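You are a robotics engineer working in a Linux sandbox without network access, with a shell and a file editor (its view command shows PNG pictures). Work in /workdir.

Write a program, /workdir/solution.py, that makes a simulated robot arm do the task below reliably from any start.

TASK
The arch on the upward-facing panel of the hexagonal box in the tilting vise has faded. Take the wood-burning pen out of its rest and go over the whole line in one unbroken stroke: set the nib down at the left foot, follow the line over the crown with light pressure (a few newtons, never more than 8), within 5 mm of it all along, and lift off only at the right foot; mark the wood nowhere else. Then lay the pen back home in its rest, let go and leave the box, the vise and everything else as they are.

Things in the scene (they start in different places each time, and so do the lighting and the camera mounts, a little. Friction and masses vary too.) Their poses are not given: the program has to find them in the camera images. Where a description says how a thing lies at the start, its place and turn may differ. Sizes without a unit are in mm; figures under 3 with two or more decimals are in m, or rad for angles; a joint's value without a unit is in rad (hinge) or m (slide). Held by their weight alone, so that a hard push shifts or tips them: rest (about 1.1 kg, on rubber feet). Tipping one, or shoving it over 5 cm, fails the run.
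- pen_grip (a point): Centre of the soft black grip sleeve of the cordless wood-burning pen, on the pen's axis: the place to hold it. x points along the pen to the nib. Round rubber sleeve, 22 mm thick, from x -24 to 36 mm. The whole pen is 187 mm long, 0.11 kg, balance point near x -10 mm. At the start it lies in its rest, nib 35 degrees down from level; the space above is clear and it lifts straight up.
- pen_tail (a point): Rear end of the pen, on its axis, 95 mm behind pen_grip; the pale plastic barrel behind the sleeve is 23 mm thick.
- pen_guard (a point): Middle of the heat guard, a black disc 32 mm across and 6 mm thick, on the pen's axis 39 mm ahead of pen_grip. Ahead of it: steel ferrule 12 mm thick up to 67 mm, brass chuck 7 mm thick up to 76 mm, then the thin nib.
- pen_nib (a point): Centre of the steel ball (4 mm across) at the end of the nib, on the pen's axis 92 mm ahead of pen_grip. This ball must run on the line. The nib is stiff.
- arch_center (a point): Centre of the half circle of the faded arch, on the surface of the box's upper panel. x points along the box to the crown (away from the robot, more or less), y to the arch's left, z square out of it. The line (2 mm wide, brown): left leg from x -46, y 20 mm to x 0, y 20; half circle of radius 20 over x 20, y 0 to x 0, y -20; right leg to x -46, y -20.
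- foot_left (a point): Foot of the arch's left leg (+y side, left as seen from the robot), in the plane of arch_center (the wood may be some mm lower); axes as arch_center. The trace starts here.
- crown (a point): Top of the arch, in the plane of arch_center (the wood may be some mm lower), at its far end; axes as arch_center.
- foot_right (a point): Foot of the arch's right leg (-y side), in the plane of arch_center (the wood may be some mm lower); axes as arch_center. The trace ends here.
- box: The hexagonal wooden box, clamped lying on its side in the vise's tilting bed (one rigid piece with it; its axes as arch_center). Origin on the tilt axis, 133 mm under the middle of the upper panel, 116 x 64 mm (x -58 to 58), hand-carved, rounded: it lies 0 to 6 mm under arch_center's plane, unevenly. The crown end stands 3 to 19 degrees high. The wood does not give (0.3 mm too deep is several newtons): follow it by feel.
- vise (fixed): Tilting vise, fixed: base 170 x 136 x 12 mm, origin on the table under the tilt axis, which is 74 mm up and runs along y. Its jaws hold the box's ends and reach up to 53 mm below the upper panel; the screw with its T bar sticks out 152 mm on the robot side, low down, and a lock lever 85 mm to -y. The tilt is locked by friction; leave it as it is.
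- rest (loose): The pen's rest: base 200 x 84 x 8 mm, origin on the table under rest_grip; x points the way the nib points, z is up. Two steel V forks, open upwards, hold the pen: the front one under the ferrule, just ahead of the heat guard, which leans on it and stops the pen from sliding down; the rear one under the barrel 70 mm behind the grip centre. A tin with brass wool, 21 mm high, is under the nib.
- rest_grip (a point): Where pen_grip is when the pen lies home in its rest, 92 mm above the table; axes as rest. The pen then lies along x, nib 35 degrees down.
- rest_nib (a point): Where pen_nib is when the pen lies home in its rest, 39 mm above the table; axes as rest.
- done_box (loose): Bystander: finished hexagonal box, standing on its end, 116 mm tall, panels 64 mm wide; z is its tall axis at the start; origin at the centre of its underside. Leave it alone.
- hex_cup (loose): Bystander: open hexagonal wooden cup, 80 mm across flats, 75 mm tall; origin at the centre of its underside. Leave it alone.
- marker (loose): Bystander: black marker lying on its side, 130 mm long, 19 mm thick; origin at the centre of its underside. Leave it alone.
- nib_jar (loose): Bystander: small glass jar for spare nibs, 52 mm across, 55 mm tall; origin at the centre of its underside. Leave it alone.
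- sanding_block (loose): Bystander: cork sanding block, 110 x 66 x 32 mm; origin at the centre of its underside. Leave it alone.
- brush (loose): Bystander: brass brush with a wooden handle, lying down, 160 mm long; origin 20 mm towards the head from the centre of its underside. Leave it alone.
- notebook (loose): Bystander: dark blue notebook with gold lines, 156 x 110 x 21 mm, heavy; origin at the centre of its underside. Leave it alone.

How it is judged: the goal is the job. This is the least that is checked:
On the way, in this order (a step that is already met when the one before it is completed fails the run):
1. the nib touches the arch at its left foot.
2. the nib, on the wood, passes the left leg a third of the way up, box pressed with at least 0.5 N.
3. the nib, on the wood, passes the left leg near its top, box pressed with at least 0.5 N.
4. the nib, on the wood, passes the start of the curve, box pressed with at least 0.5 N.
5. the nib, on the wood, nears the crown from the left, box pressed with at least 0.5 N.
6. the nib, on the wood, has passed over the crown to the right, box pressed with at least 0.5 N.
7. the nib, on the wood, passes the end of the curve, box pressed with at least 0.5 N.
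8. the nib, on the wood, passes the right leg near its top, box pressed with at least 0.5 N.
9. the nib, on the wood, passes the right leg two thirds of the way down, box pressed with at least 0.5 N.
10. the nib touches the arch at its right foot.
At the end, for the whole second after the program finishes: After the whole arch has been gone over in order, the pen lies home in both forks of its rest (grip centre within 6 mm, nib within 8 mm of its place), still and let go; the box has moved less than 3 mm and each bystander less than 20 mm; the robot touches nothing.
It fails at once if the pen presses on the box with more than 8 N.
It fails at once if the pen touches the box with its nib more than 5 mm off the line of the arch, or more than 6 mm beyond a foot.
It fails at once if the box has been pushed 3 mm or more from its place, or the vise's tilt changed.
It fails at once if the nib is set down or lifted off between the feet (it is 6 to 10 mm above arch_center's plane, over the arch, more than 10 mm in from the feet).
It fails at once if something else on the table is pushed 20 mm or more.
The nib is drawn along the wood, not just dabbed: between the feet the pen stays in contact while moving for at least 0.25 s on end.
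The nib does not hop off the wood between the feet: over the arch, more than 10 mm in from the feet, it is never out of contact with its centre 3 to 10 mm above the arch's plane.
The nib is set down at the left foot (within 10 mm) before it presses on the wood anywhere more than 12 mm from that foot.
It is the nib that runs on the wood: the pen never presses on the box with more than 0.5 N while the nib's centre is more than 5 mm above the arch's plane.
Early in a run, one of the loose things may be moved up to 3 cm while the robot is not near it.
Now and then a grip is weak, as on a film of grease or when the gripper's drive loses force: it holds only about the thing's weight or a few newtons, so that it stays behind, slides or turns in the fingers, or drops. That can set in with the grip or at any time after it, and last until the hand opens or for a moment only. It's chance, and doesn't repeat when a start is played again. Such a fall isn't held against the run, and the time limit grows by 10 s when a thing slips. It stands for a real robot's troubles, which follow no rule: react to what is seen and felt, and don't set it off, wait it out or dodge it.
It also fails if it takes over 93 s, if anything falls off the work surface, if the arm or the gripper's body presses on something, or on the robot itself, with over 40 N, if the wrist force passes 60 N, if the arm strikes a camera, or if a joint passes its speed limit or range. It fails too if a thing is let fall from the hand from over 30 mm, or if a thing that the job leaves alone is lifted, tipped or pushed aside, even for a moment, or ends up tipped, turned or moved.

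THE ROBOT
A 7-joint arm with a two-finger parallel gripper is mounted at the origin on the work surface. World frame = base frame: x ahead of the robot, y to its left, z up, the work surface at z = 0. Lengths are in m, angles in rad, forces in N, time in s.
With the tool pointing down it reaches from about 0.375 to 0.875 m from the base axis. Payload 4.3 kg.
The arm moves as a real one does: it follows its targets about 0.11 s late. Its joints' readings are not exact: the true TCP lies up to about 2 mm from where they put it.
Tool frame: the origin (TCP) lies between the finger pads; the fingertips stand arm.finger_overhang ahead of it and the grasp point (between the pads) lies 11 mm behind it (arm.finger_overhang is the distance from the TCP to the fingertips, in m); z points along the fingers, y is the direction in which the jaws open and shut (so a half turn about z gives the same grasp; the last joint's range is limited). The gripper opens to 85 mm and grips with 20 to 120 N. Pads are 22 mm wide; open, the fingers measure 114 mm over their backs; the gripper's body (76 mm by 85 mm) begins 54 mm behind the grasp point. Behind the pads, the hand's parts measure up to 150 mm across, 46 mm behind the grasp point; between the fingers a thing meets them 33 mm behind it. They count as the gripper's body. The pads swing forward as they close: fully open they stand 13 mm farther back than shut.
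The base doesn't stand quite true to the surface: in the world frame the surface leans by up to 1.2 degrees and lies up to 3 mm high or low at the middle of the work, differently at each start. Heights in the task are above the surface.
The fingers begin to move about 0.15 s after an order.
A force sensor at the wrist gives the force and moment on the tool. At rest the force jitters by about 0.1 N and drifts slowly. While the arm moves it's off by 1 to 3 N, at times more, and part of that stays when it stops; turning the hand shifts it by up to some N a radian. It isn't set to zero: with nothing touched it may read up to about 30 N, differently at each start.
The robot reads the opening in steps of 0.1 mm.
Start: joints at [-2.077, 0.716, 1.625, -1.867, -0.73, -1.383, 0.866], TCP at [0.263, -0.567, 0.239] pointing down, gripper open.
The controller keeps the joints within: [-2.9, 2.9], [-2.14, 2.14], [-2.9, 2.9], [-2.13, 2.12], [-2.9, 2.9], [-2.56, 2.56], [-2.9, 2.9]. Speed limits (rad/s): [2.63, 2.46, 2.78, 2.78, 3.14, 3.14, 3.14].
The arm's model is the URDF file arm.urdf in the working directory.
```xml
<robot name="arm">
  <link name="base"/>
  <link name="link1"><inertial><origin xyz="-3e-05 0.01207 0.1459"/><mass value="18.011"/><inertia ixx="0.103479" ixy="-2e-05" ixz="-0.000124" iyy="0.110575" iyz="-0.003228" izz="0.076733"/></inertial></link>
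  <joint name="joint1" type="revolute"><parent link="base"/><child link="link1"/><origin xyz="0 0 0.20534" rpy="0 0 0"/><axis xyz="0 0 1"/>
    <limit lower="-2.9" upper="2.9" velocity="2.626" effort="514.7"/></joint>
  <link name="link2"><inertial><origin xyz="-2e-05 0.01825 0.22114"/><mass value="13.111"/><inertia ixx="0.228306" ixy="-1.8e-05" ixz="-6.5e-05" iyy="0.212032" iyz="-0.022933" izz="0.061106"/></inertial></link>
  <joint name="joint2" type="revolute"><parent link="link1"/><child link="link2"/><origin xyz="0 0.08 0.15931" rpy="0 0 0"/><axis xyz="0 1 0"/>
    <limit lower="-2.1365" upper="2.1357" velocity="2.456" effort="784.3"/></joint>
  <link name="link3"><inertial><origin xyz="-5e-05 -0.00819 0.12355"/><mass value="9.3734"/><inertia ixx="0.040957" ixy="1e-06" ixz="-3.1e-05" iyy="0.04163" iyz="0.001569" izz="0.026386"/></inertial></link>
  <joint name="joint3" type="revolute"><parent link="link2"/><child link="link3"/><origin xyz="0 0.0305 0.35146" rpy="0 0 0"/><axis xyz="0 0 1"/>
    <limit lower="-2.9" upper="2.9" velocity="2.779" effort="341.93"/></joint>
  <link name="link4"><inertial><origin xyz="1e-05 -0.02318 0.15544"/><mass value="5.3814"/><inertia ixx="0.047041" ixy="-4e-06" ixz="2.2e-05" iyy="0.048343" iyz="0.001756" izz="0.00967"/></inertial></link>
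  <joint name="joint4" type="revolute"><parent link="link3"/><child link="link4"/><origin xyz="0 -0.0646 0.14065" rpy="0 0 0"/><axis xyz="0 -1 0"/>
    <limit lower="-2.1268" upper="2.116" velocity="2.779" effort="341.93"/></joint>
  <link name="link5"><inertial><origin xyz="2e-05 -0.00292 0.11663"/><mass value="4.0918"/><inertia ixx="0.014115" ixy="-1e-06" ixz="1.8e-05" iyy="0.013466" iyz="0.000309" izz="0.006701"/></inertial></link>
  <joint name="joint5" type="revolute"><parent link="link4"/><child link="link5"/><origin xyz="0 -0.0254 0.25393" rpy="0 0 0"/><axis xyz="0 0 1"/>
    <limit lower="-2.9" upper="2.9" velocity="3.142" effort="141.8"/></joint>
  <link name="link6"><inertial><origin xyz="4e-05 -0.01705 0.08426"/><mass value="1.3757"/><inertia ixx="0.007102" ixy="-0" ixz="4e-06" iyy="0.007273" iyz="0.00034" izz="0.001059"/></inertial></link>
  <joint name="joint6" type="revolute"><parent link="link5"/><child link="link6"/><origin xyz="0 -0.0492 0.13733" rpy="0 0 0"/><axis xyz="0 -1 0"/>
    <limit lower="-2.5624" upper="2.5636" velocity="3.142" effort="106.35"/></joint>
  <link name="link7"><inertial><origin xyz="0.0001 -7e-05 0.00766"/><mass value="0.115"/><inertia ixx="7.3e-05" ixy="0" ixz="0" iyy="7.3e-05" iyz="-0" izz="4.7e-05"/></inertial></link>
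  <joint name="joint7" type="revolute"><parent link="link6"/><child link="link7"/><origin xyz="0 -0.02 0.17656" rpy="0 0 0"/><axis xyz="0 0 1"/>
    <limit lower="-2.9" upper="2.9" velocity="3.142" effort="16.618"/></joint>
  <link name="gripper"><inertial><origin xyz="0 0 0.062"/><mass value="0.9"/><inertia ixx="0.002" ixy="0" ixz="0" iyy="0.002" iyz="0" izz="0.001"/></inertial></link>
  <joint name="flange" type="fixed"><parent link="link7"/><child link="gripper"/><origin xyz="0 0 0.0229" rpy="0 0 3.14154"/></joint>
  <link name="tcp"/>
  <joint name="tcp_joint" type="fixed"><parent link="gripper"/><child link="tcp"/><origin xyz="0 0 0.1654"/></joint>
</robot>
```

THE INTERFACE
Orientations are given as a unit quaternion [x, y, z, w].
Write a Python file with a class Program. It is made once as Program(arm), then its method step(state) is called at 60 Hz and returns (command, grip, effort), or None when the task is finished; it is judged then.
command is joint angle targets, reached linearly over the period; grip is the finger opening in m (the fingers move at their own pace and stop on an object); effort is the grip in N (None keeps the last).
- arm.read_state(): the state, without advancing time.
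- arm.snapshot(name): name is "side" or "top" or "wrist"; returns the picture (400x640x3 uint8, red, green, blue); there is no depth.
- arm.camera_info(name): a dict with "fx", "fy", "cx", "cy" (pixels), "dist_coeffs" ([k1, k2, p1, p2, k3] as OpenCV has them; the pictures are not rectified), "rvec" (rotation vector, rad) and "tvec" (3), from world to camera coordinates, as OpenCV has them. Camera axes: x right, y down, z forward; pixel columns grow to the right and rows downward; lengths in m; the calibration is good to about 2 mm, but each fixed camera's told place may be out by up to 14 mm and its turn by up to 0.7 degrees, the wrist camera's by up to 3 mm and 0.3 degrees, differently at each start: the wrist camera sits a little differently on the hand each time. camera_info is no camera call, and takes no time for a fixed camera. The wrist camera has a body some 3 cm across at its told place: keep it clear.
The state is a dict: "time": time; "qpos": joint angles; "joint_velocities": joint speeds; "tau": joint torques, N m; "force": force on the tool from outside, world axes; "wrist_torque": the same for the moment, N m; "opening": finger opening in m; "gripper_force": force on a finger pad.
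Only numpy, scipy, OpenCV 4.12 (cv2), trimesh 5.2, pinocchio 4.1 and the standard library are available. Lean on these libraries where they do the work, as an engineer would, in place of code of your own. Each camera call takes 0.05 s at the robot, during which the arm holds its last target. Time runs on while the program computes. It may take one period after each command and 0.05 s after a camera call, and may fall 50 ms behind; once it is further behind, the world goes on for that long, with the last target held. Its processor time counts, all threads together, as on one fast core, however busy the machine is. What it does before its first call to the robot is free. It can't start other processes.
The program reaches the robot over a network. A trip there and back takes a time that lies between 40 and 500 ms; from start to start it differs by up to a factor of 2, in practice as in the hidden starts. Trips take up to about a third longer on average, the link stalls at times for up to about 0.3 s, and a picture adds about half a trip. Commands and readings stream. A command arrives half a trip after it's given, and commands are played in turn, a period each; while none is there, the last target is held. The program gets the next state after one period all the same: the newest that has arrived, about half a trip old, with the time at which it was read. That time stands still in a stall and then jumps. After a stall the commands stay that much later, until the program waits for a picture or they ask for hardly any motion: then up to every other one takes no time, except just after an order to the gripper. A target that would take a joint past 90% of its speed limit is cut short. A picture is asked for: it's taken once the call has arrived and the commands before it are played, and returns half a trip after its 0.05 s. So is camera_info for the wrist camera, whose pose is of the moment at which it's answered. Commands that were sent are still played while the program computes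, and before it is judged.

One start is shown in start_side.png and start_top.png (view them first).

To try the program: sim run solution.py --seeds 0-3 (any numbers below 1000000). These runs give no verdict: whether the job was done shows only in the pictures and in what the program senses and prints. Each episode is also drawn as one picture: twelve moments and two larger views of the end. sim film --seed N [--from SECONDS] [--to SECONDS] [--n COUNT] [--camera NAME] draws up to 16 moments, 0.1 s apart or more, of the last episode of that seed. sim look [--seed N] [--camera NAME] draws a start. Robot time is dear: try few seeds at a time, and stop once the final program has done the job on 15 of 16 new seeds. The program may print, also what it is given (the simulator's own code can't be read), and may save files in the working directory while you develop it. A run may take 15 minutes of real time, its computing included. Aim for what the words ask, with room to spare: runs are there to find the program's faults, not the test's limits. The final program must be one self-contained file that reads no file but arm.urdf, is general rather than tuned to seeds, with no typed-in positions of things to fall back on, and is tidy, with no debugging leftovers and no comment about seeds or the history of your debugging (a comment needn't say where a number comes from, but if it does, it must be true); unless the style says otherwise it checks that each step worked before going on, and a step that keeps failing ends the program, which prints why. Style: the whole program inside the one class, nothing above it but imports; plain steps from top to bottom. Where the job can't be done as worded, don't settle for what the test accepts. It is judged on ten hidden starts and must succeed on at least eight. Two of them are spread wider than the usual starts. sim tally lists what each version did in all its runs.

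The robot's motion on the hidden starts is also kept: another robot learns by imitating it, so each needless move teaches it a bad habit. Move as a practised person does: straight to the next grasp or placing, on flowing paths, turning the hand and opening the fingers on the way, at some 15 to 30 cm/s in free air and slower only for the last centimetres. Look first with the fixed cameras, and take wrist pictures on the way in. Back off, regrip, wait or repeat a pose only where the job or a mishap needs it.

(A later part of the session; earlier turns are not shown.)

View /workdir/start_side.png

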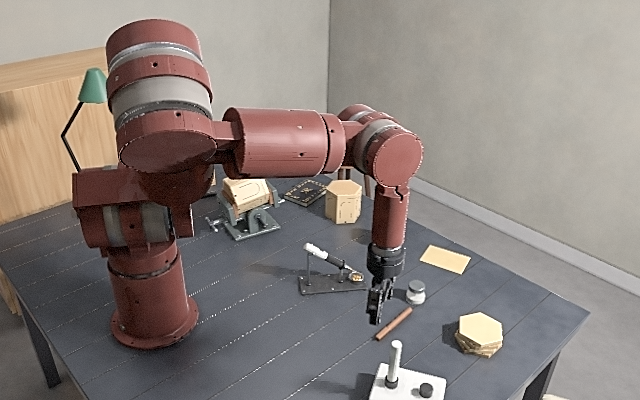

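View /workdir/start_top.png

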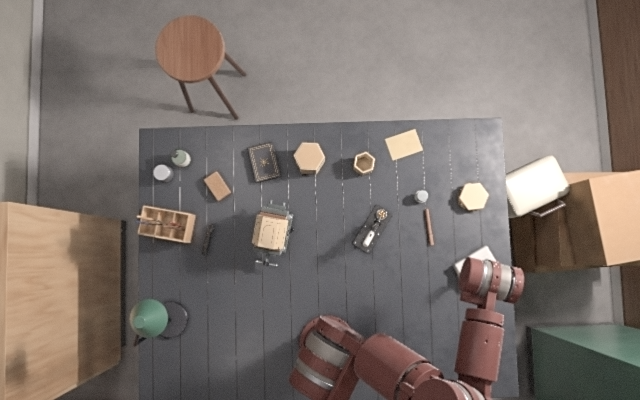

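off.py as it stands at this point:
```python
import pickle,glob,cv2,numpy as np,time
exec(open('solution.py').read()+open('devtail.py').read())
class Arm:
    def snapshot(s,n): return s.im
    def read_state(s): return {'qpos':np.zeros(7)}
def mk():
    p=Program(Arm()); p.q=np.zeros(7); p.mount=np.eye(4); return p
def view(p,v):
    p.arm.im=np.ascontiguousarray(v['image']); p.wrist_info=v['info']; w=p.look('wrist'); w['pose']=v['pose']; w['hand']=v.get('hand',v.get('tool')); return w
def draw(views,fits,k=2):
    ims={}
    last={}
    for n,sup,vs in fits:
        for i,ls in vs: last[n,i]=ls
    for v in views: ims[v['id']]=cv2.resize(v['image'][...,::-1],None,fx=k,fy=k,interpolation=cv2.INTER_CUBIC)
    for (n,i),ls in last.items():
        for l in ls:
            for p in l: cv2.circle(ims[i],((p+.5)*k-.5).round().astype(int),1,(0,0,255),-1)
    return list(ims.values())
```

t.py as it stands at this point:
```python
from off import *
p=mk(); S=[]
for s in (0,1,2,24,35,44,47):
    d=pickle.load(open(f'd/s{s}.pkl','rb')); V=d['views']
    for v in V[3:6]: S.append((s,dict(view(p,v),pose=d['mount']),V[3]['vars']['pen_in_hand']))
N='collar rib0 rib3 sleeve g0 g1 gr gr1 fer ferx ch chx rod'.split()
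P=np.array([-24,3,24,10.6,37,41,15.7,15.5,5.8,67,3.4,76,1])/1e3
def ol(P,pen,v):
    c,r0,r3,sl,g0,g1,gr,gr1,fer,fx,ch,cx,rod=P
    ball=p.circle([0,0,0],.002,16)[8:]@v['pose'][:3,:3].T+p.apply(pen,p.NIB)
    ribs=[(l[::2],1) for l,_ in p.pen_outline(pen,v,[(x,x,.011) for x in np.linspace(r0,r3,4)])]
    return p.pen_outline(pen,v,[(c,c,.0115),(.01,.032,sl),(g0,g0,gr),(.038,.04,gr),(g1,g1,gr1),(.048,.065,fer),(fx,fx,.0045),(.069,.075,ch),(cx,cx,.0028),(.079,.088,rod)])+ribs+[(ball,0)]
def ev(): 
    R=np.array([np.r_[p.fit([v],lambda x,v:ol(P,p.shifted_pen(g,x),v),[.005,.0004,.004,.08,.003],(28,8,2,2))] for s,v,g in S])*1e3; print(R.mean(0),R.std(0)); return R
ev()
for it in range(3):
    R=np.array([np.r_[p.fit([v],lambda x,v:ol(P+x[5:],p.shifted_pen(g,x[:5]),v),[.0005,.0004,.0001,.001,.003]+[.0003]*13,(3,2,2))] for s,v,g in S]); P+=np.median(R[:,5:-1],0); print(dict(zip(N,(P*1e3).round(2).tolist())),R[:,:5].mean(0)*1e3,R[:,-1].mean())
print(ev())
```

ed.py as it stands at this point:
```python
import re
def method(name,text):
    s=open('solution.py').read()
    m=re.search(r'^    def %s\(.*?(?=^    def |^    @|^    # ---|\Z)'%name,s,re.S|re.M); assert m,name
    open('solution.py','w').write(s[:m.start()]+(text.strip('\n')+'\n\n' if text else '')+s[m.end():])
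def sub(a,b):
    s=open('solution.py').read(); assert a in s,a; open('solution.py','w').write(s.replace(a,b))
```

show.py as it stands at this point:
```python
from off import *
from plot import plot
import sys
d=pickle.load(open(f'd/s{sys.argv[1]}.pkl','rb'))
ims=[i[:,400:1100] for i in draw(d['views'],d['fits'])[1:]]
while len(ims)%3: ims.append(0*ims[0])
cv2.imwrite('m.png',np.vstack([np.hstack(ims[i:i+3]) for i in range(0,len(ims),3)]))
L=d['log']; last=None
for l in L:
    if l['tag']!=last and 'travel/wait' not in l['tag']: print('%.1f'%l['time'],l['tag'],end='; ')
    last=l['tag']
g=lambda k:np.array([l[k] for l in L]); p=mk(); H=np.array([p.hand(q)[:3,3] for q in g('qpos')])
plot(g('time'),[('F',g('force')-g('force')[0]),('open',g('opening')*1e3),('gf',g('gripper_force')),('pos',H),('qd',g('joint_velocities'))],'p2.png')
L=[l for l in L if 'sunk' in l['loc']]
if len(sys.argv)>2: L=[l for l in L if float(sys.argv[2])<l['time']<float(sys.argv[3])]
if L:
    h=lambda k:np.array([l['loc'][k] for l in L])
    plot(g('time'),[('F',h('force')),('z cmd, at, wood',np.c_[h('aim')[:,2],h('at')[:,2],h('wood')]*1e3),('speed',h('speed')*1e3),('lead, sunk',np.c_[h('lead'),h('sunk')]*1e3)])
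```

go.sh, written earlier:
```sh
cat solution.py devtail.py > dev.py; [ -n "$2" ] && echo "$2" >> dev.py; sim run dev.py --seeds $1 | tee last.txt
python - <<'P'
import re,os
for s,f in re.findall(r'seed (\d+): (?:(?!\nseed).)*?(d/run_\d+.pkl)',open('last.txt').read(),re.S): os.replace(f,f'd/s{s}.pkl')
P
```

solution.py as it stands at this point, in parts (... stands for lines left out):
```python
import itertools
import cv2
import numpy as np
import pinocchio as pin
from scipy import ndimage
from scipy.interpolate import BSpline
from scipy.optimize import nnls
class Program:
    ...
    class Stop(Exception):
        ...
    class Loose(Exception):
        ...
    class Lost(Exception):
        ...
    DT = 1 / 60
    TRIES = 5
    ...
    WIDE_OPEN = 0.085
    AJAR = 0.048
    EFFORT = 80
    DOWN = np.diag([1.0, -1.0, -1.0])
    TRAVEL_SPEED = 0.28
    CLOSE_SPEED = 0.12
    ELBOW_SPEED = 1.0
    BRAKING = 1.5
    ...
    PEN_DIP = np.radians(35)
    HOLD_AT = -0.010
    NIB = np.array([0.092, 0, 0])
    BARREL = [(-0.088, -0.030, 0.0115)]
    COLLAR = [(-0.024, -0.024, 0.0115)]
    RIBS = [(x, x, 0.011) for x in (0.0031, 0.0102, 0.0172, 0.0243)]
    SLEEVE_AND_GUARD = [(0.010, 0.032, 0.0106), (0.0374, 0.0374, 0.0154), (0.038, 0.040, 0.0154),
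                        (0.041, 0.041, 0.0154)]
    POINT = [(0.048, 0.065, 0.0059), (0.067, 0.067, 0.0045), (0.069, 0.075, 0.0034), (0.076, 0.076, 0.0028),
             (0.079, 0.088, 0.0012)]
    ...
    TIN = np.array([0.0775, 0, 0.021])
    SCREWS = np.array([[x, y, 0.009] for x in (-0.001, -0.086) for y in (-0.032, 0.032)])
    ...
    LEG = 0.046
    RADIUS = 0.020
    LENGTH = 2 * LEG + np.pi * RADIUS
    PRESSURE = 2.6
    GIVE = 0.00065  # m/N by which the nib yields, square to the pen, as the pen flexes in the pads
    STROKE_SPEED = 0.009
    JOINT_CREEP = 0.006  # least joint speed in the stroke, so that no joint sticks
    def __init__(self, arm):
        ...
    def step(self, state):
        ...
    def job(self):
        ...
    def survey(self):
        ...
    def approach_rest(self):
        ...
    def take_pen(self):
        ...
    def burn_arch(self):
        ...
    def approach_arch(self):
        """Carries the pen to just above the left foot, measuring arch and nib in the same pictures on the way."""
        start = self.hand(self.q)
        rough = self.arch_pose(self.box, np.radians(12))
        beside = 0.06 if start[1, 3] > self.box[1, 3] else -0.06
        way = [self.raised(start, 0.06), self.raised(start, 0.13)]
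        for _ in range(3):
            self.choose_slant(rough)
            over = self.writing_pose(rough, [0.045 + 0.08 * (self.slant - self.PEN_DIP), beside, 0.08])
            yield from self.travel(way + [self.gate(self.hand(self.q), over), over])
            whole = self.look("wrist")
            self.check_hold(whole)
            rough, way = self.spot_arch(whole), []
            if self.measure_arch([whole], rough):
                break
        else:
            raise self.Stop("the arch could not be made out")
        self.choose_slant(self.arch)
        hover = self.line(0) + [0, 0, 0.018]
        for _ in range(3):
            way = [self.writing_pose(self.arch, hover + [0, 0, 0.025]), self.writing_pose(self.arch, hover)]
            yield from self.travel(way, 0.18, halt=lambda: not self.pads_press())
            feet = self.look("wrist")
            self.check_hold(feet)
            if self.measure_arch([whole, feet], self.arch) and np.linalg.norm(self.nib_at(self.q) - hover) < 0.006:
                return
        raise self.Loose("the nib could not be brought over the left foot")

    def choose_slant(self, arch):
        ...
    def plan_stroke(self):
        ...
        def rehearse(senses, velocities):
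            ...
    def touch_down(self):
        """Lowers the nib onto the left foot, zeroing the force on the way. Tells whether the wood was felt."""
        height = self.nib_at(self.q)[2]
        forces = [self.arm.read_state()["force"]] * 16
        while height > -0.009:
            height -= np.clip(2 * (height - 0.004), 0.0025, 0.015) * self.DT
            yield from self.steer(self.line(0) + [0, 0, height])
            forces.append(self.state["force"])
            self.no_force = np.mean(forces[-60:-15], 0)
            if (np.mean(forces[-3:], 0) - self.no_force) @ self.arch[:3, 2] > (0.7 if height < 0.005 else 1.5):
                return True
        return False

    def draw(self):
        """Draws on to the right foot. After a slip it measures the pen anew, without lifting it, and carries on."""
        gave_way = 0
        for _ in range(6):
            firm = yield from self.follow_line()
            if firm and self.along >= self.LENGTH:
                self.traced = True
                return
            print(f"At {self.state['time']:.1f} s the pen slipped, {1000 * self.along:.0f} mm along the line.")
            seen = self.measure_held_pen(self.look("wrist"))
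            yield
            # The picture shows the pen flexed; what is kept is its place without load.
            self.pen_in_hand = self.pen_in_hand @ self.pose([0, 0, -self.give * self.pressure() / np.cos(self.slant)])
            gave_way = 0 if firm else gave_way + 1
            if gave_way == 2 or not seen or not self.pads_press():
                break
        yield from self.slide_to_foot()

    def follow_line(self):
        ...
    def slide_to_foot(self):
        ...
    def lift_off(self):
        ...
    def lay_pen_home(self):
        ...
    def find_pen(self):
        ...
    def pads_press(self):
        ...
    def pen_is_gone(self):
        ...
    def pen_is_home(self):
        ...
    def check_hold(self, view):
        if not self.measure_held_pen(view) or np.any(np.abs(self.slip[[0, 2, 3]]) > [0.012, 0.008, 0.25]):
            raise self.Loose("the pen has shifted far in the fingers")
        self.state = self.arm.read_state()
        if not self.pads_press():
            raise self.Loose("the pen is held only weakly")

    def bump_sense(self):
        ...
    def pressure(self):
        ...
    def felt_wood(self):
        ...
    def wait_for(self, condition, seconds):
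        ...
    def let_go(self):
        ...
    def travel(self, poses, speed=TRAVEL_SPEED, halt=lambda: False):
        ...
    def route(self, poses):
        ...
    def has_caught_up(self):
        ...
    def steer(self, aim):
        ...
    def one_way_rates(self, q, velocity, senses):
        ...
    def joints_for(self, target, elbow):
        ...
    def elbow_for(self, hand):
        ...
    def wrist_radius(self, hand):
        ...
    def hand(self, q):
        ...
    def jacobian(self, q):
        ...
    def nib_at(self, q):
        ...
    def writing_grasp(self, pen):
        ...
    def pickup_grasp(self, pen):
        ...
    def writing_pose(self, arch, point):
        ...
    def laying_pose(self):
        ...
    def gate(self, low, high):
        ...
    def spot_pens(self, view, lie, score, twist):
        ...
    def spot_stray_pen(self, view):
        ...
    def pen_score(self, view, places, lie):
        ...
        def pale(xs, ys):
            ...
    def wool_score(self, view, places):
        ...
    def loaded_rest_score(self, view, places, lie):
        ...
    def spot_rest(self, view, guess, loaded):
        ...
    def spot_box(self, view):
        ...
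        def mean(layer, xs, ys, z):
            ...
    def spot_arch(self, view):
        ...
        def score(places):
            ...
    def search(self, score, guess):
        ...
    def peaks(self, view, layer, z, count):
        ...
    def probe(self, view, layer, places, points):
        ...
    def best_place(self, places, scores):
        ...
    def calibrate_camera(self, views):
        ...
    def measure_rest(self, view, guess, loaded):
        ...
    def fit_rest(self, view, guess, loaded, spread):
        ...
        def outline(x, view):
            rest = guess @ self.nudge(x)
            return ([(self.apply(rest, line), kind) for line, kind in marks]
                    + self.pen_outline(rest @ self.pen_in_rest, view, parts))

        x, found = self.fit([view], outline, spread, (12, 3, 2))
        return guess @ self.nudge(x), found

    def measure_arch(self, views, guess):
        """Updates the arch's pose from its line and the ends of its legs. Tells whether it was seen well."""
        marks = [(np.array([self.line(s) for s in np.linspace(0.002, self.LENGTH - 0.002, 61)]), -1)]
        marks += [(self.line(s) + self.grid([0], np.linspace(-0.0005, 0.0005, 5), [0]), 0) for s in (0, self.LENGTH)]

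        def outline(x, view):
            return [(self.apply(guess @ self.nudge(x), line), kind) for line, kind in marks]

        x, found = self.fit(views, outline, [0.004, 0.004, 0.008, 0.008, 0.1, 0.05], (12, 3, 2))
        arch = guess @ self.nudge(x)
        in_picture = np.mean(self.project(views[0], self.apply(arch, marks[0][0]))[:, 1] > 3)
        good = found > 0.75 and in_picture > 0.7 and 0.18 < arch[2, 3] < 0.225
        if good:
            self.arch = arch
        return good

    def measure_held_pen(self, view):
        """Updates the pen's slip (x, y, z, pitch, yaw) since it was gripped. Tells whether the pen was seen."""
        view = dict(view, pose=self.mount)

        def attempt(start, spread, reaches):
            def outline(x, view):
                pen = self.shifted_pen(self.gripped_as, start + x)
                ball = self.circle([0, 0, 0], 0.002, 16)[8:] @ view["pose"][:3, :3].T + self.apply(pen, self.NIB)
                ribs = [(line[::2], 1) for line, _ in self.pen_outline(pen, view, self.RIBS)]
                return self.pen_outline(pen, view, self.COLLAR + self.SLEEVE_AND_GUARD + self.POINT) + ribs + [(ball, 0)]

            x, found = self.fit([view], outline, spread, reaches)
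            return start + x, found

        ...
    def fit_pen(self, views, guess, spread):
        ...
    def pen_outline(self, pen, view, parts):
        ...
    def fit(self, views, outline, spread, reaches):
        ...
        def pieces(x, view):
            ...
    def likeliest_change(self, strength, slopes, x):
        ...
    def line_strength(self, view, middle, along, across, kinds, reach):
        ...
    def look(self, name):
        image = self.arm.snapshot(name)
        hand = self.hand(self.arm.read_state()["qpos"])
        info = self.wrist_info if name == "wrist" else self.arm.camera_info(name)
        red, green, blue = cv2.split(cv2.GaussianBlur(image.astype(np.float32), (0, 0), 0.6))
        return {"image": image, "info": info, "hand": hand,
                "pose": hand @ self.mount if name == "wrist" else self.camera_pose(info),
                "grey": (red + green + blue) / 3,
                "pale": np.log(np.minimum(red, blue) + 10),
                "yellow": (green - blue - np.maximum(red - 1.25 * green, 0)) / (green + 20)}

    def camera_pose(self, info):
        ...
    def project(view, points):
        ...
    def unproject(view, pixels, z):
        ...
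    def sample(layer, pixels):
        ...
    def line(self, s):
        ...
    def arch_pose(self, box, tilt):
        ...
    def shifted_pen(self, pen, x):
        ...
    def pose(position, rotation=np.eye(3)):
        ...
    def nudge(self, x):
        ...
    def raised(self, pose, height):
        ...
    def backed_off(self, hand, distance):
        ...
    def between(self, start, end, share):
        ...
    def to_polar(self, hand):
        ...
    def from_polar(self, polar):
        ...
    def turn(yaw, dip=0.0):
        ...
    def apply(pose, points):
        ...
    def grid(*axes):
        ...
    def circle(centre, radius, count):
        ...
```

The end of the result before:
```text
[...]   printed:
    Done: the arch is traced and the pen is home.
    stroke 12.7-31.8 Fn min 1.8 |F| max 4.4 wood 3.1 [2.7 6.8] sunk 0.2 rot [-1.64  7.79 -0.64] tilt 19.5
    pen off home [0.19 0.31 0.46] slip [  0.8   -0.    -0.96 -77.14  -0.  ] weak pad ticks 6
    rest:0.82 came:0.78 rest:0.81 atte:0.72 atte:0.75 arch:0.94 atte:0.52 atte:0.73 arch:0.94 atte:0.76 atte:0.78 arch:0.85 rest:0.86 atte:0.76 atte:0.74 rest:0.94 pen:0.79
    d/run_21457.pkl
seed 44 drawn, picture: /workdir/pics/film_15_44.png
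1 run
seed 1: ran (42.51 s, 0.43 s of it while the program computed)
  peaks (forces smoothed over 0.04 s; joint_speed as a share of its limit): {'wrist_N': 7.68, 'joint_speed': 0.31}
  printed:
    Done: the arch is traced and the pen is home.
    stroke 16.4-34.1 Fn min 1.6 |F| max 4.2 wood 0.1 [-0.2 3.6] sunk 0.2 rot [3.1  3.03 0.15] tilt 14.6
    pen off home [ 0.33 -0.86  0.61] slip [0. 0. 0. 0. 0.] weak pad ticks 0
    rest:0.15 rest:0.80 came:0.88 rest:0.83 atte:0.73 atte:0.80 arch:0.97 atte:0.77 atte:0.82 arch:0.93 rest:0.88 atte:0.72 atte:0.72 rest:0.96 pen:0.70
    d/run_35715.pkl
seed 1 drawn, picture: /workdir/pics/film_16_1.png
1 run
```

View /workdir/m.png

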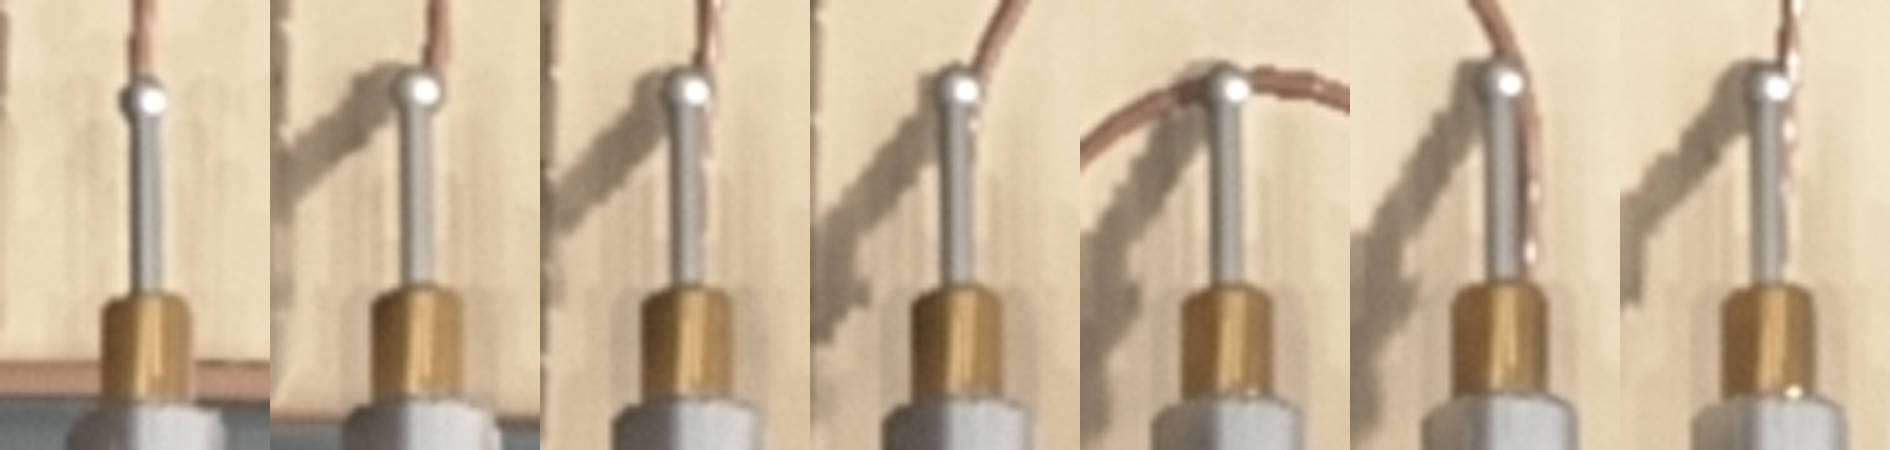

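```bash
cd /workdir; cat > t.py <<'E'
from off import *
import sys
for s in sys.argv[1:]:
    p=mk(); d=pickle.load(open(f'd/s{s}.pkl','rb')); V=d['views']; A=d['arch']; print(s,A[:3,3]*1e3,d['rest'][:3,3]*1e3)
    for v in V[3:-2]:
        p.arch=A.copy(); w=view(p,v)
        marks=[(np.array([p.line(s) for s in np.linspace(0.002,p.LENGTH-0.002,61)]),-1)]+[(p.line(s)+p.grid([0],np.linspace(-0.0005,0.0005,5),[0]),0) for s in (0,p.LENGTH)]
        f=lambda sp:np.r_[p.fit([w],lambda x,v:[(p.apply(A@p.nudge(x),l),k) for l,k in marks],sp,(12,3,2))]*1e3
        print(' ',f([.004,.004,.008,.008,.1,.05]),f([.004,.004,.008,.1,.1,.05]),'cam',p.apply(np.linalg.inv(A),v['pose'][:3,3]).round(3)*1e3,'lag',(v['hand']-v['cmd'])[:3,3]*1e3)
E
python t.py 44 1 47 35 24
```

```text
44 [591.27  96.18 195.62] [558.05 -79.5    0.46]
  [  0.41  -0.28   1.45   0.85 -14.52  -3.65 941.18] [  0.     0.01  -0.37  67.47 -25.25  -1.7  987.49] cam [ 79. -40. 246.] lag [0.27 0.7  0.13]
  [  0.73  -0.61   3.27  -0.02  -5.68  -4.46 941.18] [   1.47   -1.08    6.17  -68.54   -1.12   -7.42 1000.  ] cam [ 79. -40. 245.] lag [ 1.03  0.72 -0.54]
  [0. 0. 0. 0. 0. 0. 0.] [0. 0. 0. 0. 0. 0. 0.] cam [-36.  41. 177.] lag [-1.03 -0.31 -0.77]
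  [0. 0. 0. 0. 0. 0. 0.] [0. 0. 0. 0. 0. 0. 0.] cam [-30.  41. 159.] lag [-0.24 -0.1  -0.04]
  [  2.78   2.23  15.58  -0.14 -22.42   5.4  799.53] [  1.08   0.1    9.39 -61.35  77.07 -35.73 614.5 ] cam [ -8.  42. 161.] lag [-0.3 -0.1 -0.1]
  [  2.83   0.08  10.58  -1.31 153.48 -63.53 705.88] [  2.3   -0.23   8.9  -57.86 137.53 -54.95 725.49] cam [ 15.  42. 161.] lag [-0.33 -0.02 -0.1 ]
  [  1.36  -2.06   6.27  -1.99  36.77 -11.04 921.71] [  1.25  -2.28   4.57 -65.97  40.54 -13.04 965.22] cam [ 28.  28. 161.] lag [-0.13  0.35  0.03]
  [ -1.71  -0.78  -3.76  -1.08  67.89  10.34 791.6 ] [ -1.74  -0.75  -4.26 -11.79  73.06  11.68 795.91] cam [ 19.  11. 159.] lag [ 0.3   0.19 -0.01]
  [  2.02   0.25  -2.83   1.61  93.63  41.42 831.99] [  1.93  -0.85   2.51 134.76 -45.94  11.82 798.81] cam [  3.   7. 161.] lag [0.3  0.08 0.07]
  [0. 0. 0. 0. 0. 0. 0.] [0. 0. 0. 0. 0. 0. 0.] cam [-13.   5. 159.] lag [0.35 0.11 0.01]
1 [ 576.53 -274.23  203.26] [457.69 289.83   1.47]
  [ -0.07  -0.3   -0.55  -0.64   5.68  -5.98 974.97] [ -0.07  -0.32  -0.67  -2.24   7.02  -5.81 974.56] cam [ 43. 115. 250.] lag [-0.29 -0.54  0.68]
  [ -0.35   1.14   1.61  -0.04  -2.9   21.68 976.17] [ -0.4    1.03   1.48  -2.32 -10.8   21.94 953.04] cam [-42.  40. 181.] lag [-1.19 -0.23 -1.58]
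47 [533.14 261.66 198.32] [ 569.85 -298.57    1.  ]
  [  0.53  -0.14   1.48  -0.62 -80.53  -5.64 941.18] [   0.76   -0.27    3.57  -76.39  -71.93  -12.29 1000.  ] cam [ 50. -18. 254.] lag [ 0.35 -0.36  1.14]
  [  -0.19    0.49    2.66   -0.14   -9.68   -0.41 1000.  ] [ -0.05   0.58   2.84 -16.31 -35.93   6.77   0.  ] cam [-52.  41. 183.] lag [-0.76 -0.89 -1.32]
35 [ 417.11 -219.46  206.14] [609.95 105.79   0.92]
  [   0.06   -0.07   -0.23    0.17    8.88   -3.8  1000.  ] [   0.07   -0.1    -0.29   -1.27    9.56   -4.3  1000.  ] cam [ 12.  84. 252.] lag [1.67 1.06 1.14]
  [ -0.51   0.8    1.01   0.02 -17.92  19.57 937.5 ] [ -0.57   0.75   0.98   2.01 -16.26  18.55 967.2 ] cam [-37.  42. 184.] lag [-1.56 -0.32 -0.85]
  [0. 0. 0. 0. 0. 0. 0.] [0. 0. 0. 0. 0. 0. 0.] cam [387. 258.  24.] lag [ 1.21 -0.44  1.58]
  [0. 0. 0. 0. 0. 0. 0.] [0. 0. 0. 0. 0. 0. 0.] cam [375. 262.  19.] lag [-0.17  0.91  0.03]
24 [ 453.57 -133.08  204.12] [482.39 136.55   1.3 ]
  [   0.39   -0.32   -0.76   -0.59   21.04   -7.42 1000.  ] [   0.37   -0.31   -0.78   -4.24   17.06   -5.53 1000.  ] cam [ 17. 102. 258.] lag [0.19 0.47 1.32]
  [0. 0. 0. 0. 0. 0. 0.] [0. 0. 0. 0. 0. 0. 0.] cam [-35.  39. 184.] lag [-1.84 -1.5  -0.58]
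```

```bash
cd /workdir; cat > t.py <<'E'
from off import *
import sys
for s in sys.argv[1:]:
    p=mk(); d=pickle.load(open(f'd/s{s}.pkl','rb')); V=d['views']; A=d['arch']; L=d['log']; T=np.array([l['time'] for l in L]); k=4 if s=='44' else 3
    S=[l['loc'] for l in L if 'sunk' in l['loc']]; ks=np.linspace(0,p.LENGTH,7); wood=np.interp(ks,[l['s'] for l in S],[l['wood'] for l in S]); print(s,'wood',wood*1e3)
    for v in V[k:k+2]:
        i=np.searchsorted(T,v['time']); print('   hand-cmd before/at/after',*[(h-v['cmd'])[:3,3]*1e3 for h in (p.hand(L[i-3]['qpos']),p.hand(L[i]['qpos']),v['hand'],p.hand(L[i+2]['qpos']))])
    W=[view(p,v) for v in V[k:k+2]]; ss=np.linspace(.002,p.LENGTH-.002,61); base=np.array([p.line(u) for u in ss]); kn=np.linspace(0,p.LENGTH,9)
    for rel,nu in ((1e-6,1e-6),(.001,1e-6),(.001,.0007)):
        def ol(x,v):
            h=lambda u:np.interp(u,kn,x[8:])
            m=[(base+h(ss)[:,None]*[0,0,1],-1)]+[(p.line(u)+p.grid([0],np.linspace(-0.0005,0.0005,5),[h(u)]),0) for u in (0,p.LENGTH)]
            return [(p.apply(A@p.nudge(x[:6]),l+np.r_[x[6:8],0]*(v is W[0])),c) for l,c in m]
        x,f=p.fit(W,ol,[.004,.004,.008,.008,.1,.05,nu,nu]+[rel]*9,(12,3,2))
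        P=p.apply(p.nudge(x[:6]),np.array([p.line(u)+[0,0,np.interp(u,kn,x[8:])] for u in ks]))-[p.line(u) for u in ks]
        print('  %.2f'%f,'dx',P[[0,3],0]*1e3,'dy',P[[0,3],1]*1e3,'nu',x[6:8]*1e3,'wood-z',(wood-P[:,2])*1e3)
E
python t.py 44 1 47 35 24 2
```

```text
44 wood [3.12 4.63 4.84 5.26 4.97 6.66 6.35]
   hand-cmd before/at/after [ 0.87  0.83 -0.16] [ 0.95  0.84 -0.17] [ 1.03  0.72 -0.54] [ 0.79  0.69 -0.76]
   hand-cmd before/at/after [-1.54 -0.77  0.05] [-1.31 -0.3  -0.54] [-1.03 -0.31 -0.77] [-0.95 -0.28 -0.78]
  0.89 dx [0.18 0.21] dy [-0.87 -0.29] nu [0. 0.] wood-z [-2.51  0.7   2.61  3.97  2.7   2.69  0.66]
  0.95 dx [0.49 0.53] dy [-0.64 -0.54] nu [0. 0.] wood-z [-0.01  1.01  1.89  2.79  2.29  2.97  0.56]
  0.99 dx [0.12 0.22] dy [-1.4  -1.14] nu [0.45 0.59] wood-z [-0.12  0.56  1.29  1.96  1.59  2.28  0.18]
1 wood [0.05 2.22 3.16 2.77 1.15 2.23 1.04]
   hand-cmd before/at/after [-0.33 -0.97  1.39] [-0.21 -0.82  1.12] [-0.29 -0.54  0.68] [-0.19 -0.47  0.57]
   hand-cmd before/at/after [-3.06 -1.3  -0.29] [-2.01 -0.56 -1.45] [-1.19 -0.23 -1.58] [-0.86 -0.18 -1.16]
  0.93 dx [-0.03 -0.02] dy [-0.    0.06] nu [-0.  0.] wood-z [0.09 2.21 3.08 2.64 1.02 2.16 1.03]
  0.94 dx [-0.03  0.02] dy [-0.01  0.19] nu [0. 0.] wood-z [0.76 2.27 2.53 2.59 1.33 2.   0.8 ]
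  0.99 dx [-0.71 -0.41] dy [-0.07  1.09] nu [0.57 0.07] wood-z [0.78 1.27 1.01 1.08 0.03 1.24 0.62]
47 wood [-1.24  1.71  3.81  4.92  3.49  3.33  1.11]
   hand-cmd before/at/after [ 0.31 -1.76  1.42] [ 0.07 -0.82  1.21] [ 0.35 -0.36  1.14] [ 0.48 -0.13  1.12]
   hand-cmd before/at/after [-1.73 -1.   -0.93] [-1.28 -0.95 -1.12] [-0.76 -0.89 -1.32] [-0.52 -0.89 -1.16]
  0.95 dx [-0.03 -0.03] dy [0.03 0.04] nu [ 0. -0.] wood-z [-1.28  1.94  4.31  5.55  3.94  3.51  1.02]
  1.00 dx [0.06 0.01] dy [ 0.06 -0.05] nu [0. 0.] wood-z [0.8  1.92 3.76 5.17 3.75 3.38 0.89]
  1.00 dx [ 0.04 -0.09] dy [ 0.07 -0.09] nu [ 0.42 -0.04] wood-z [0.38 1.27 2.4  3.09 2.14 2.58 0.46]
35 wood [-1.77  0.42  1.51  1.24 -0.2   0.85 -0.34]
   hand-cmd before/at/after [1.14 1.28 1.35] [1.25 1.24 1.16] [1.67 1.06 1.14] [1.81 1.04 1.06]
   hand-cmd before/at/after [-2.54 -0.6   0.77] [-2.08 -0.11 -0.77] [-1.56 -0.32 -0.85] [-1.26 -0.33 -0.52]
  0.98 dx [-0.21 -0.12] dy [-0.07  0.26] nu [0. 0.] wood-z [-1.58  0.31  1.11  0.66 -0.63  0.71 -0.19]
  0.96 dx [-0.09 -0.06] dy [-0.09  0.  ] nu [0. 0.] wood-z [-1.09  0.74  1.48  1.16  0.11  0.85 -0.06]
  1.00 dx [-0.63 -0.49] dy [-0.12  0.44] nu [0.47 0.06] wood-z [-1.01  0.07  0.21  0.   -0.86  0.38 -0.06]
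24 wood [-0.27  1.05  1.01  0.6  -1.06  0.99  0.75]
   hand-cmd before/at/after [-0.53  1.11  1.39] [-0.25  0.9   1.3 ] [0.19 0.47 1.32] [0.37 0.3  1.25]
   hand-cmd before/at/after [-2.73 -1.33  0.38] [-2.27 -1.47 -0.55] [-1.84 -1.5  -0.58] [-1.45 -1.11 -0.42]
  1.00 dx [-0.04 -0.05] dy [-0.07 -0.11] nu [ 0. -0.] wood-z [ 0.09  1.36  1.27  0.78 -0.91  1.19  0.99]
  1.00 dx [-0.23 -0.19] dy [-0.17  0.09] nu [ 0. -0.] wood-z [ 1.6   1.37  1.04  0.08 -1.13  0.91  1.4 ]
  1.00 dx [-0.2  -0.16] dy [0.26 0.41] nu [ 0.56 -0.03] wood-z [-0.23  0.22 -0.06 -0.08 -1.36  0.14  0.08]
2 wood [-0.78  1.    1.64  1.34 -0.45  1.02  0.18]
   hand-cmd before/at/after [-4.1  -1.14  0.2 ] [-3.1  -0.4   0.13] [-1.78 -0.58  0.21] [-1.01 -0.8   0.42]
   hand-cmd before/at/after [-1.03  0.32  0.46] [-1.3  -0.04 -1.24] [-1.05 -0.03 -1.28] [-0.51 -0.18 -0.6 ]
  0.91 dx [0.04 0.04] dy [ 0.01 -0.01] nu [ 0. -0.] wood-z [-0.92  0.94  1.67  1.39 -0.47  0.92 -0.01]
  0.91 dx [-0.01 -0.01] dy [ 0.02 -0.  ] nu [ 0. -0.] wood-z [-0.39  1.04  1.67  1.62 -0.28  0.88  0.07]
  1.00 dx [-1.66 -1.58] dy [0.09 0.36] nu [ 1.55 -0.2 ] wood-z [-0.51  0.93  1.86  1.88 -0.03  0.63 -0.13]
```

```bash
cd /workdir; python - <<'E'
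from ed import *
method('measure_arch','''
    def measure_arch(self, views, guess):
        """Updates the arch's pose from its line and the ends of its legs. Tells whether it was seen well.

        The parameters are the pose (6), a sideways error allowed to all but the last and closest view (2),
        and the heights of the uneven wood along the line (9).
        """
        along, knots = np.linspace(0, self.LENGTH, 63), np.linspace(0, self.LENGTH, 9)
        flat = np.array([self.line(s) for s in along])
        leg_end = self.grid([0], np.linspace(-0.0005, 0.0005, 5), [0])

        def outline(x, view):
            arch = guess @ self.nudge(x[:6]) @ self.pose([0, 0, 0] if view is views[-1] else [x[6], x[7], 0])
            line = np.c_[flat[:, :2], np.interp(along, knots, x[8:])]
            return [(self.apply(arch, line[1:-1]), -1)] + [(self.apply(arch, foot + leg_end), 0) for foot in line[[0, -1]]]

        spread = [0.004, 0.004, 0.008, 0.008, 0.1, 0.05] + [0.0007] * 2 + [0.001] * 9
        x, found = self.fit(views, outline, spread, (12, 3, 2))
        arch = guess @ self.nudge(x[:6])
        in_picture = np.mean(self.project(views[0], self.apply(arch, flat))[:, 1] > 3)
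        good = found > 0.75 and in_picture > 0.7 and 0.18 < arch[2, 3] < 0.225
        if good:
            self.arch = arch
        return good
''')
sub('''        hand = self.hand(self.arm.read_state()["qpos"])
''','''        before, self.state = self.state, self.arm.read_state()
        hand = self.hand((before["qpos"] + self.state["qpos"]) / 2)
''')
sub("        self.state = self.arm.read_state()\n        if not self.pads","        if not self.pads")
sub('[self.arm.read_state()["force"]] * 16','[self.state["force"]] * 16')
sub("            yield\n            # The picture","            # The picture")
E
bash go.sh 3 "FAULT=('follow_line',6,0.4,0.0215,True)"; python show.py 3; cp p.png pa.png; bash go.sh 4 "FAULT=('follow_line',11,99,0.0215,False)";  bash go.sh 5 "FAULT=('approach_arch',1.3,0.4,0.03,False)"; python show.py 4;  python -c "
import cv2,numpy as np
cv2.imwrite('p.png',np.vstack([cv2.imread('pa.png'),cv2.imread('p2.png')[:880]]))"
```

View /workdir/p.png

```text
seed 3: ran (40.48 s, 0.3 s of it while the program computed)
  peaks (forces smoothed over 0.04 s; joint_speed as a share of its limit): {'wrist_N': 8.57, 'joint_speed': 0.4}
  printed:
    Done: the arch is traced and the pen is home.
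    stroke 12.8-32.5 Fn min 0.5 |F| max 5.1 wood 10.2 [1.4 11.7] sunk 0.7 rot [ 4.93  8.21 -1.01] tilt 23.3
    pen off home [-0.63  0.14  0.84] slip [0. 0. 0. 0. 0.] weak pad ticks 0
    rest:0.31 rest:0.72 came:0.84 rest:0.83 atte:0.77 atte:0.77 arch:0.96 atte:0.80 atte:0.81 arch:0.88 rest:0.78 atte:0.71 atte:0.70 rest:0.87 pen:0.82
    d/run_8890.pkl
seed 3 drawn, picture: /workdir/pics/film_17_3.png
1 run
0.0 approach_rest/travel; 3.8 approach_rest/travel; 5.2 take_pen/travel; 6.5 take_pen/wait_for; 7.0 burn_arch/approach_arch/travel; 10.0 burn_arch/approach_arch/travel; 11.8 burn_arch/touch_down/steer; 12.8 burn_arch/draw/follow_line/steer; 32.6 burn_arch/lift_off/steer; 33.0 lay_pen_home/travel; 36.3 lay_pen_home/travel; 37.6 lay_pen_home/let_go/wait_for; 38.0 lay_pen_home/travel; 38.9 ; seed 4: ran (74.85 s, 0.65 s of it while the program computed)
  peaks (forces smoothed over 0.04 s; joint_speed as a share of its limit): {'wrist_N': 15.74, 'joint_speed': 0.46}
  printed:
    At 26.4 s the pen slipped, 97 mm along the line.
    At 33.3 s the pen gives way in the fingers; taking it back to grip it afresh.
    Done: the arch is traced and the pen is home.
    stroke 15.2-67.2 Fn min 1.1 |F| max 4.3 wood -1.8 [-2.0 2.3] sunk 0.2 rot [-7.72  5.68 -1.44] tilt 15.4
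    pen off home [-0.28 -0.25  0.71] slip [0. 0. 0. 0. 0.] weak pad ticks 671
    rest:0.35 rest:0.84 came:0.87 rest:0.79 atte:0.68 atte:0.74 arch:1.00 atte:0.68 atte:0.67 arch:1.00 atte:0.69 atte:0.76 rest:0.78 atte:0.55 atte:0.75 rest:0.88 pen:0.78 atte:0.69 atte:0.69 arch:1.00 atte:0.69 atte:0.73 arch:1.00 rest:0.82 atte:0.77 atte:0.76 rest:0.94 pen:0.84
    d/run_9759.pkl
seed 4 drawn, picture: /workdir/pics/film_18_4.png
1 run
seed 5: stopped at 27.57 s: the force at the wrist passed 60 N (27.57 s, 0.53 s of it while the program computed)
  peaks (forces smoothed over 0.04 s; joint_speed as a share of its limit): {'wrist_N': 61.4, 'joint_speed': 0.3}
  printed:
    At 10.4 s the pen has slipped out of the fingers; looking for it.
    At 27.2 s the hand met something on the way to the pen; looking for it.
seed 5 drawn, picture: /workdir/pics/film_19_5.png
1 run
0.0 approach_rest/travel; 2.9 approach_rest/travel; 4.7 take_pen/travel; 5.9 take_pen/wait_for; 6.3 burn_arch/approach_arch/travel; 9.0 burn_arch/approach_arch/travel; 10.5 burn_arch/touch_down/steer; 15.2 burn_arch/draw/follow_line/steer; 26.4 burn_arch/draw/slide_to_foot/steer; 32.9 burn_arch/lift_off/steer; 33.3 lay_pen_home/travel; 36.3 lay_pen_home/travel; 37.9 lay_pen_home/let_go/wait_for; 38.2 lay_pen_home/travel; 39.1 take_pen/travel; 40.4 take_pen/wait_for; 40.8 burn_arch/approach_arch/travel; 43.4 burn_arch/approach_arch/travel; 45.1 burn_arch/touch_down/steer; 49.5 burn_arch/draw/follow_line/steer; 67.2 burn_arch/lift_off/steer; 67.6 lay_pen_home/travel; 70.6 lay_pen_home/travel; 72.0 lay_pen_home/let_go/wait_for; 72.3 lay_pen_home/travel; 73.2 ;
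```

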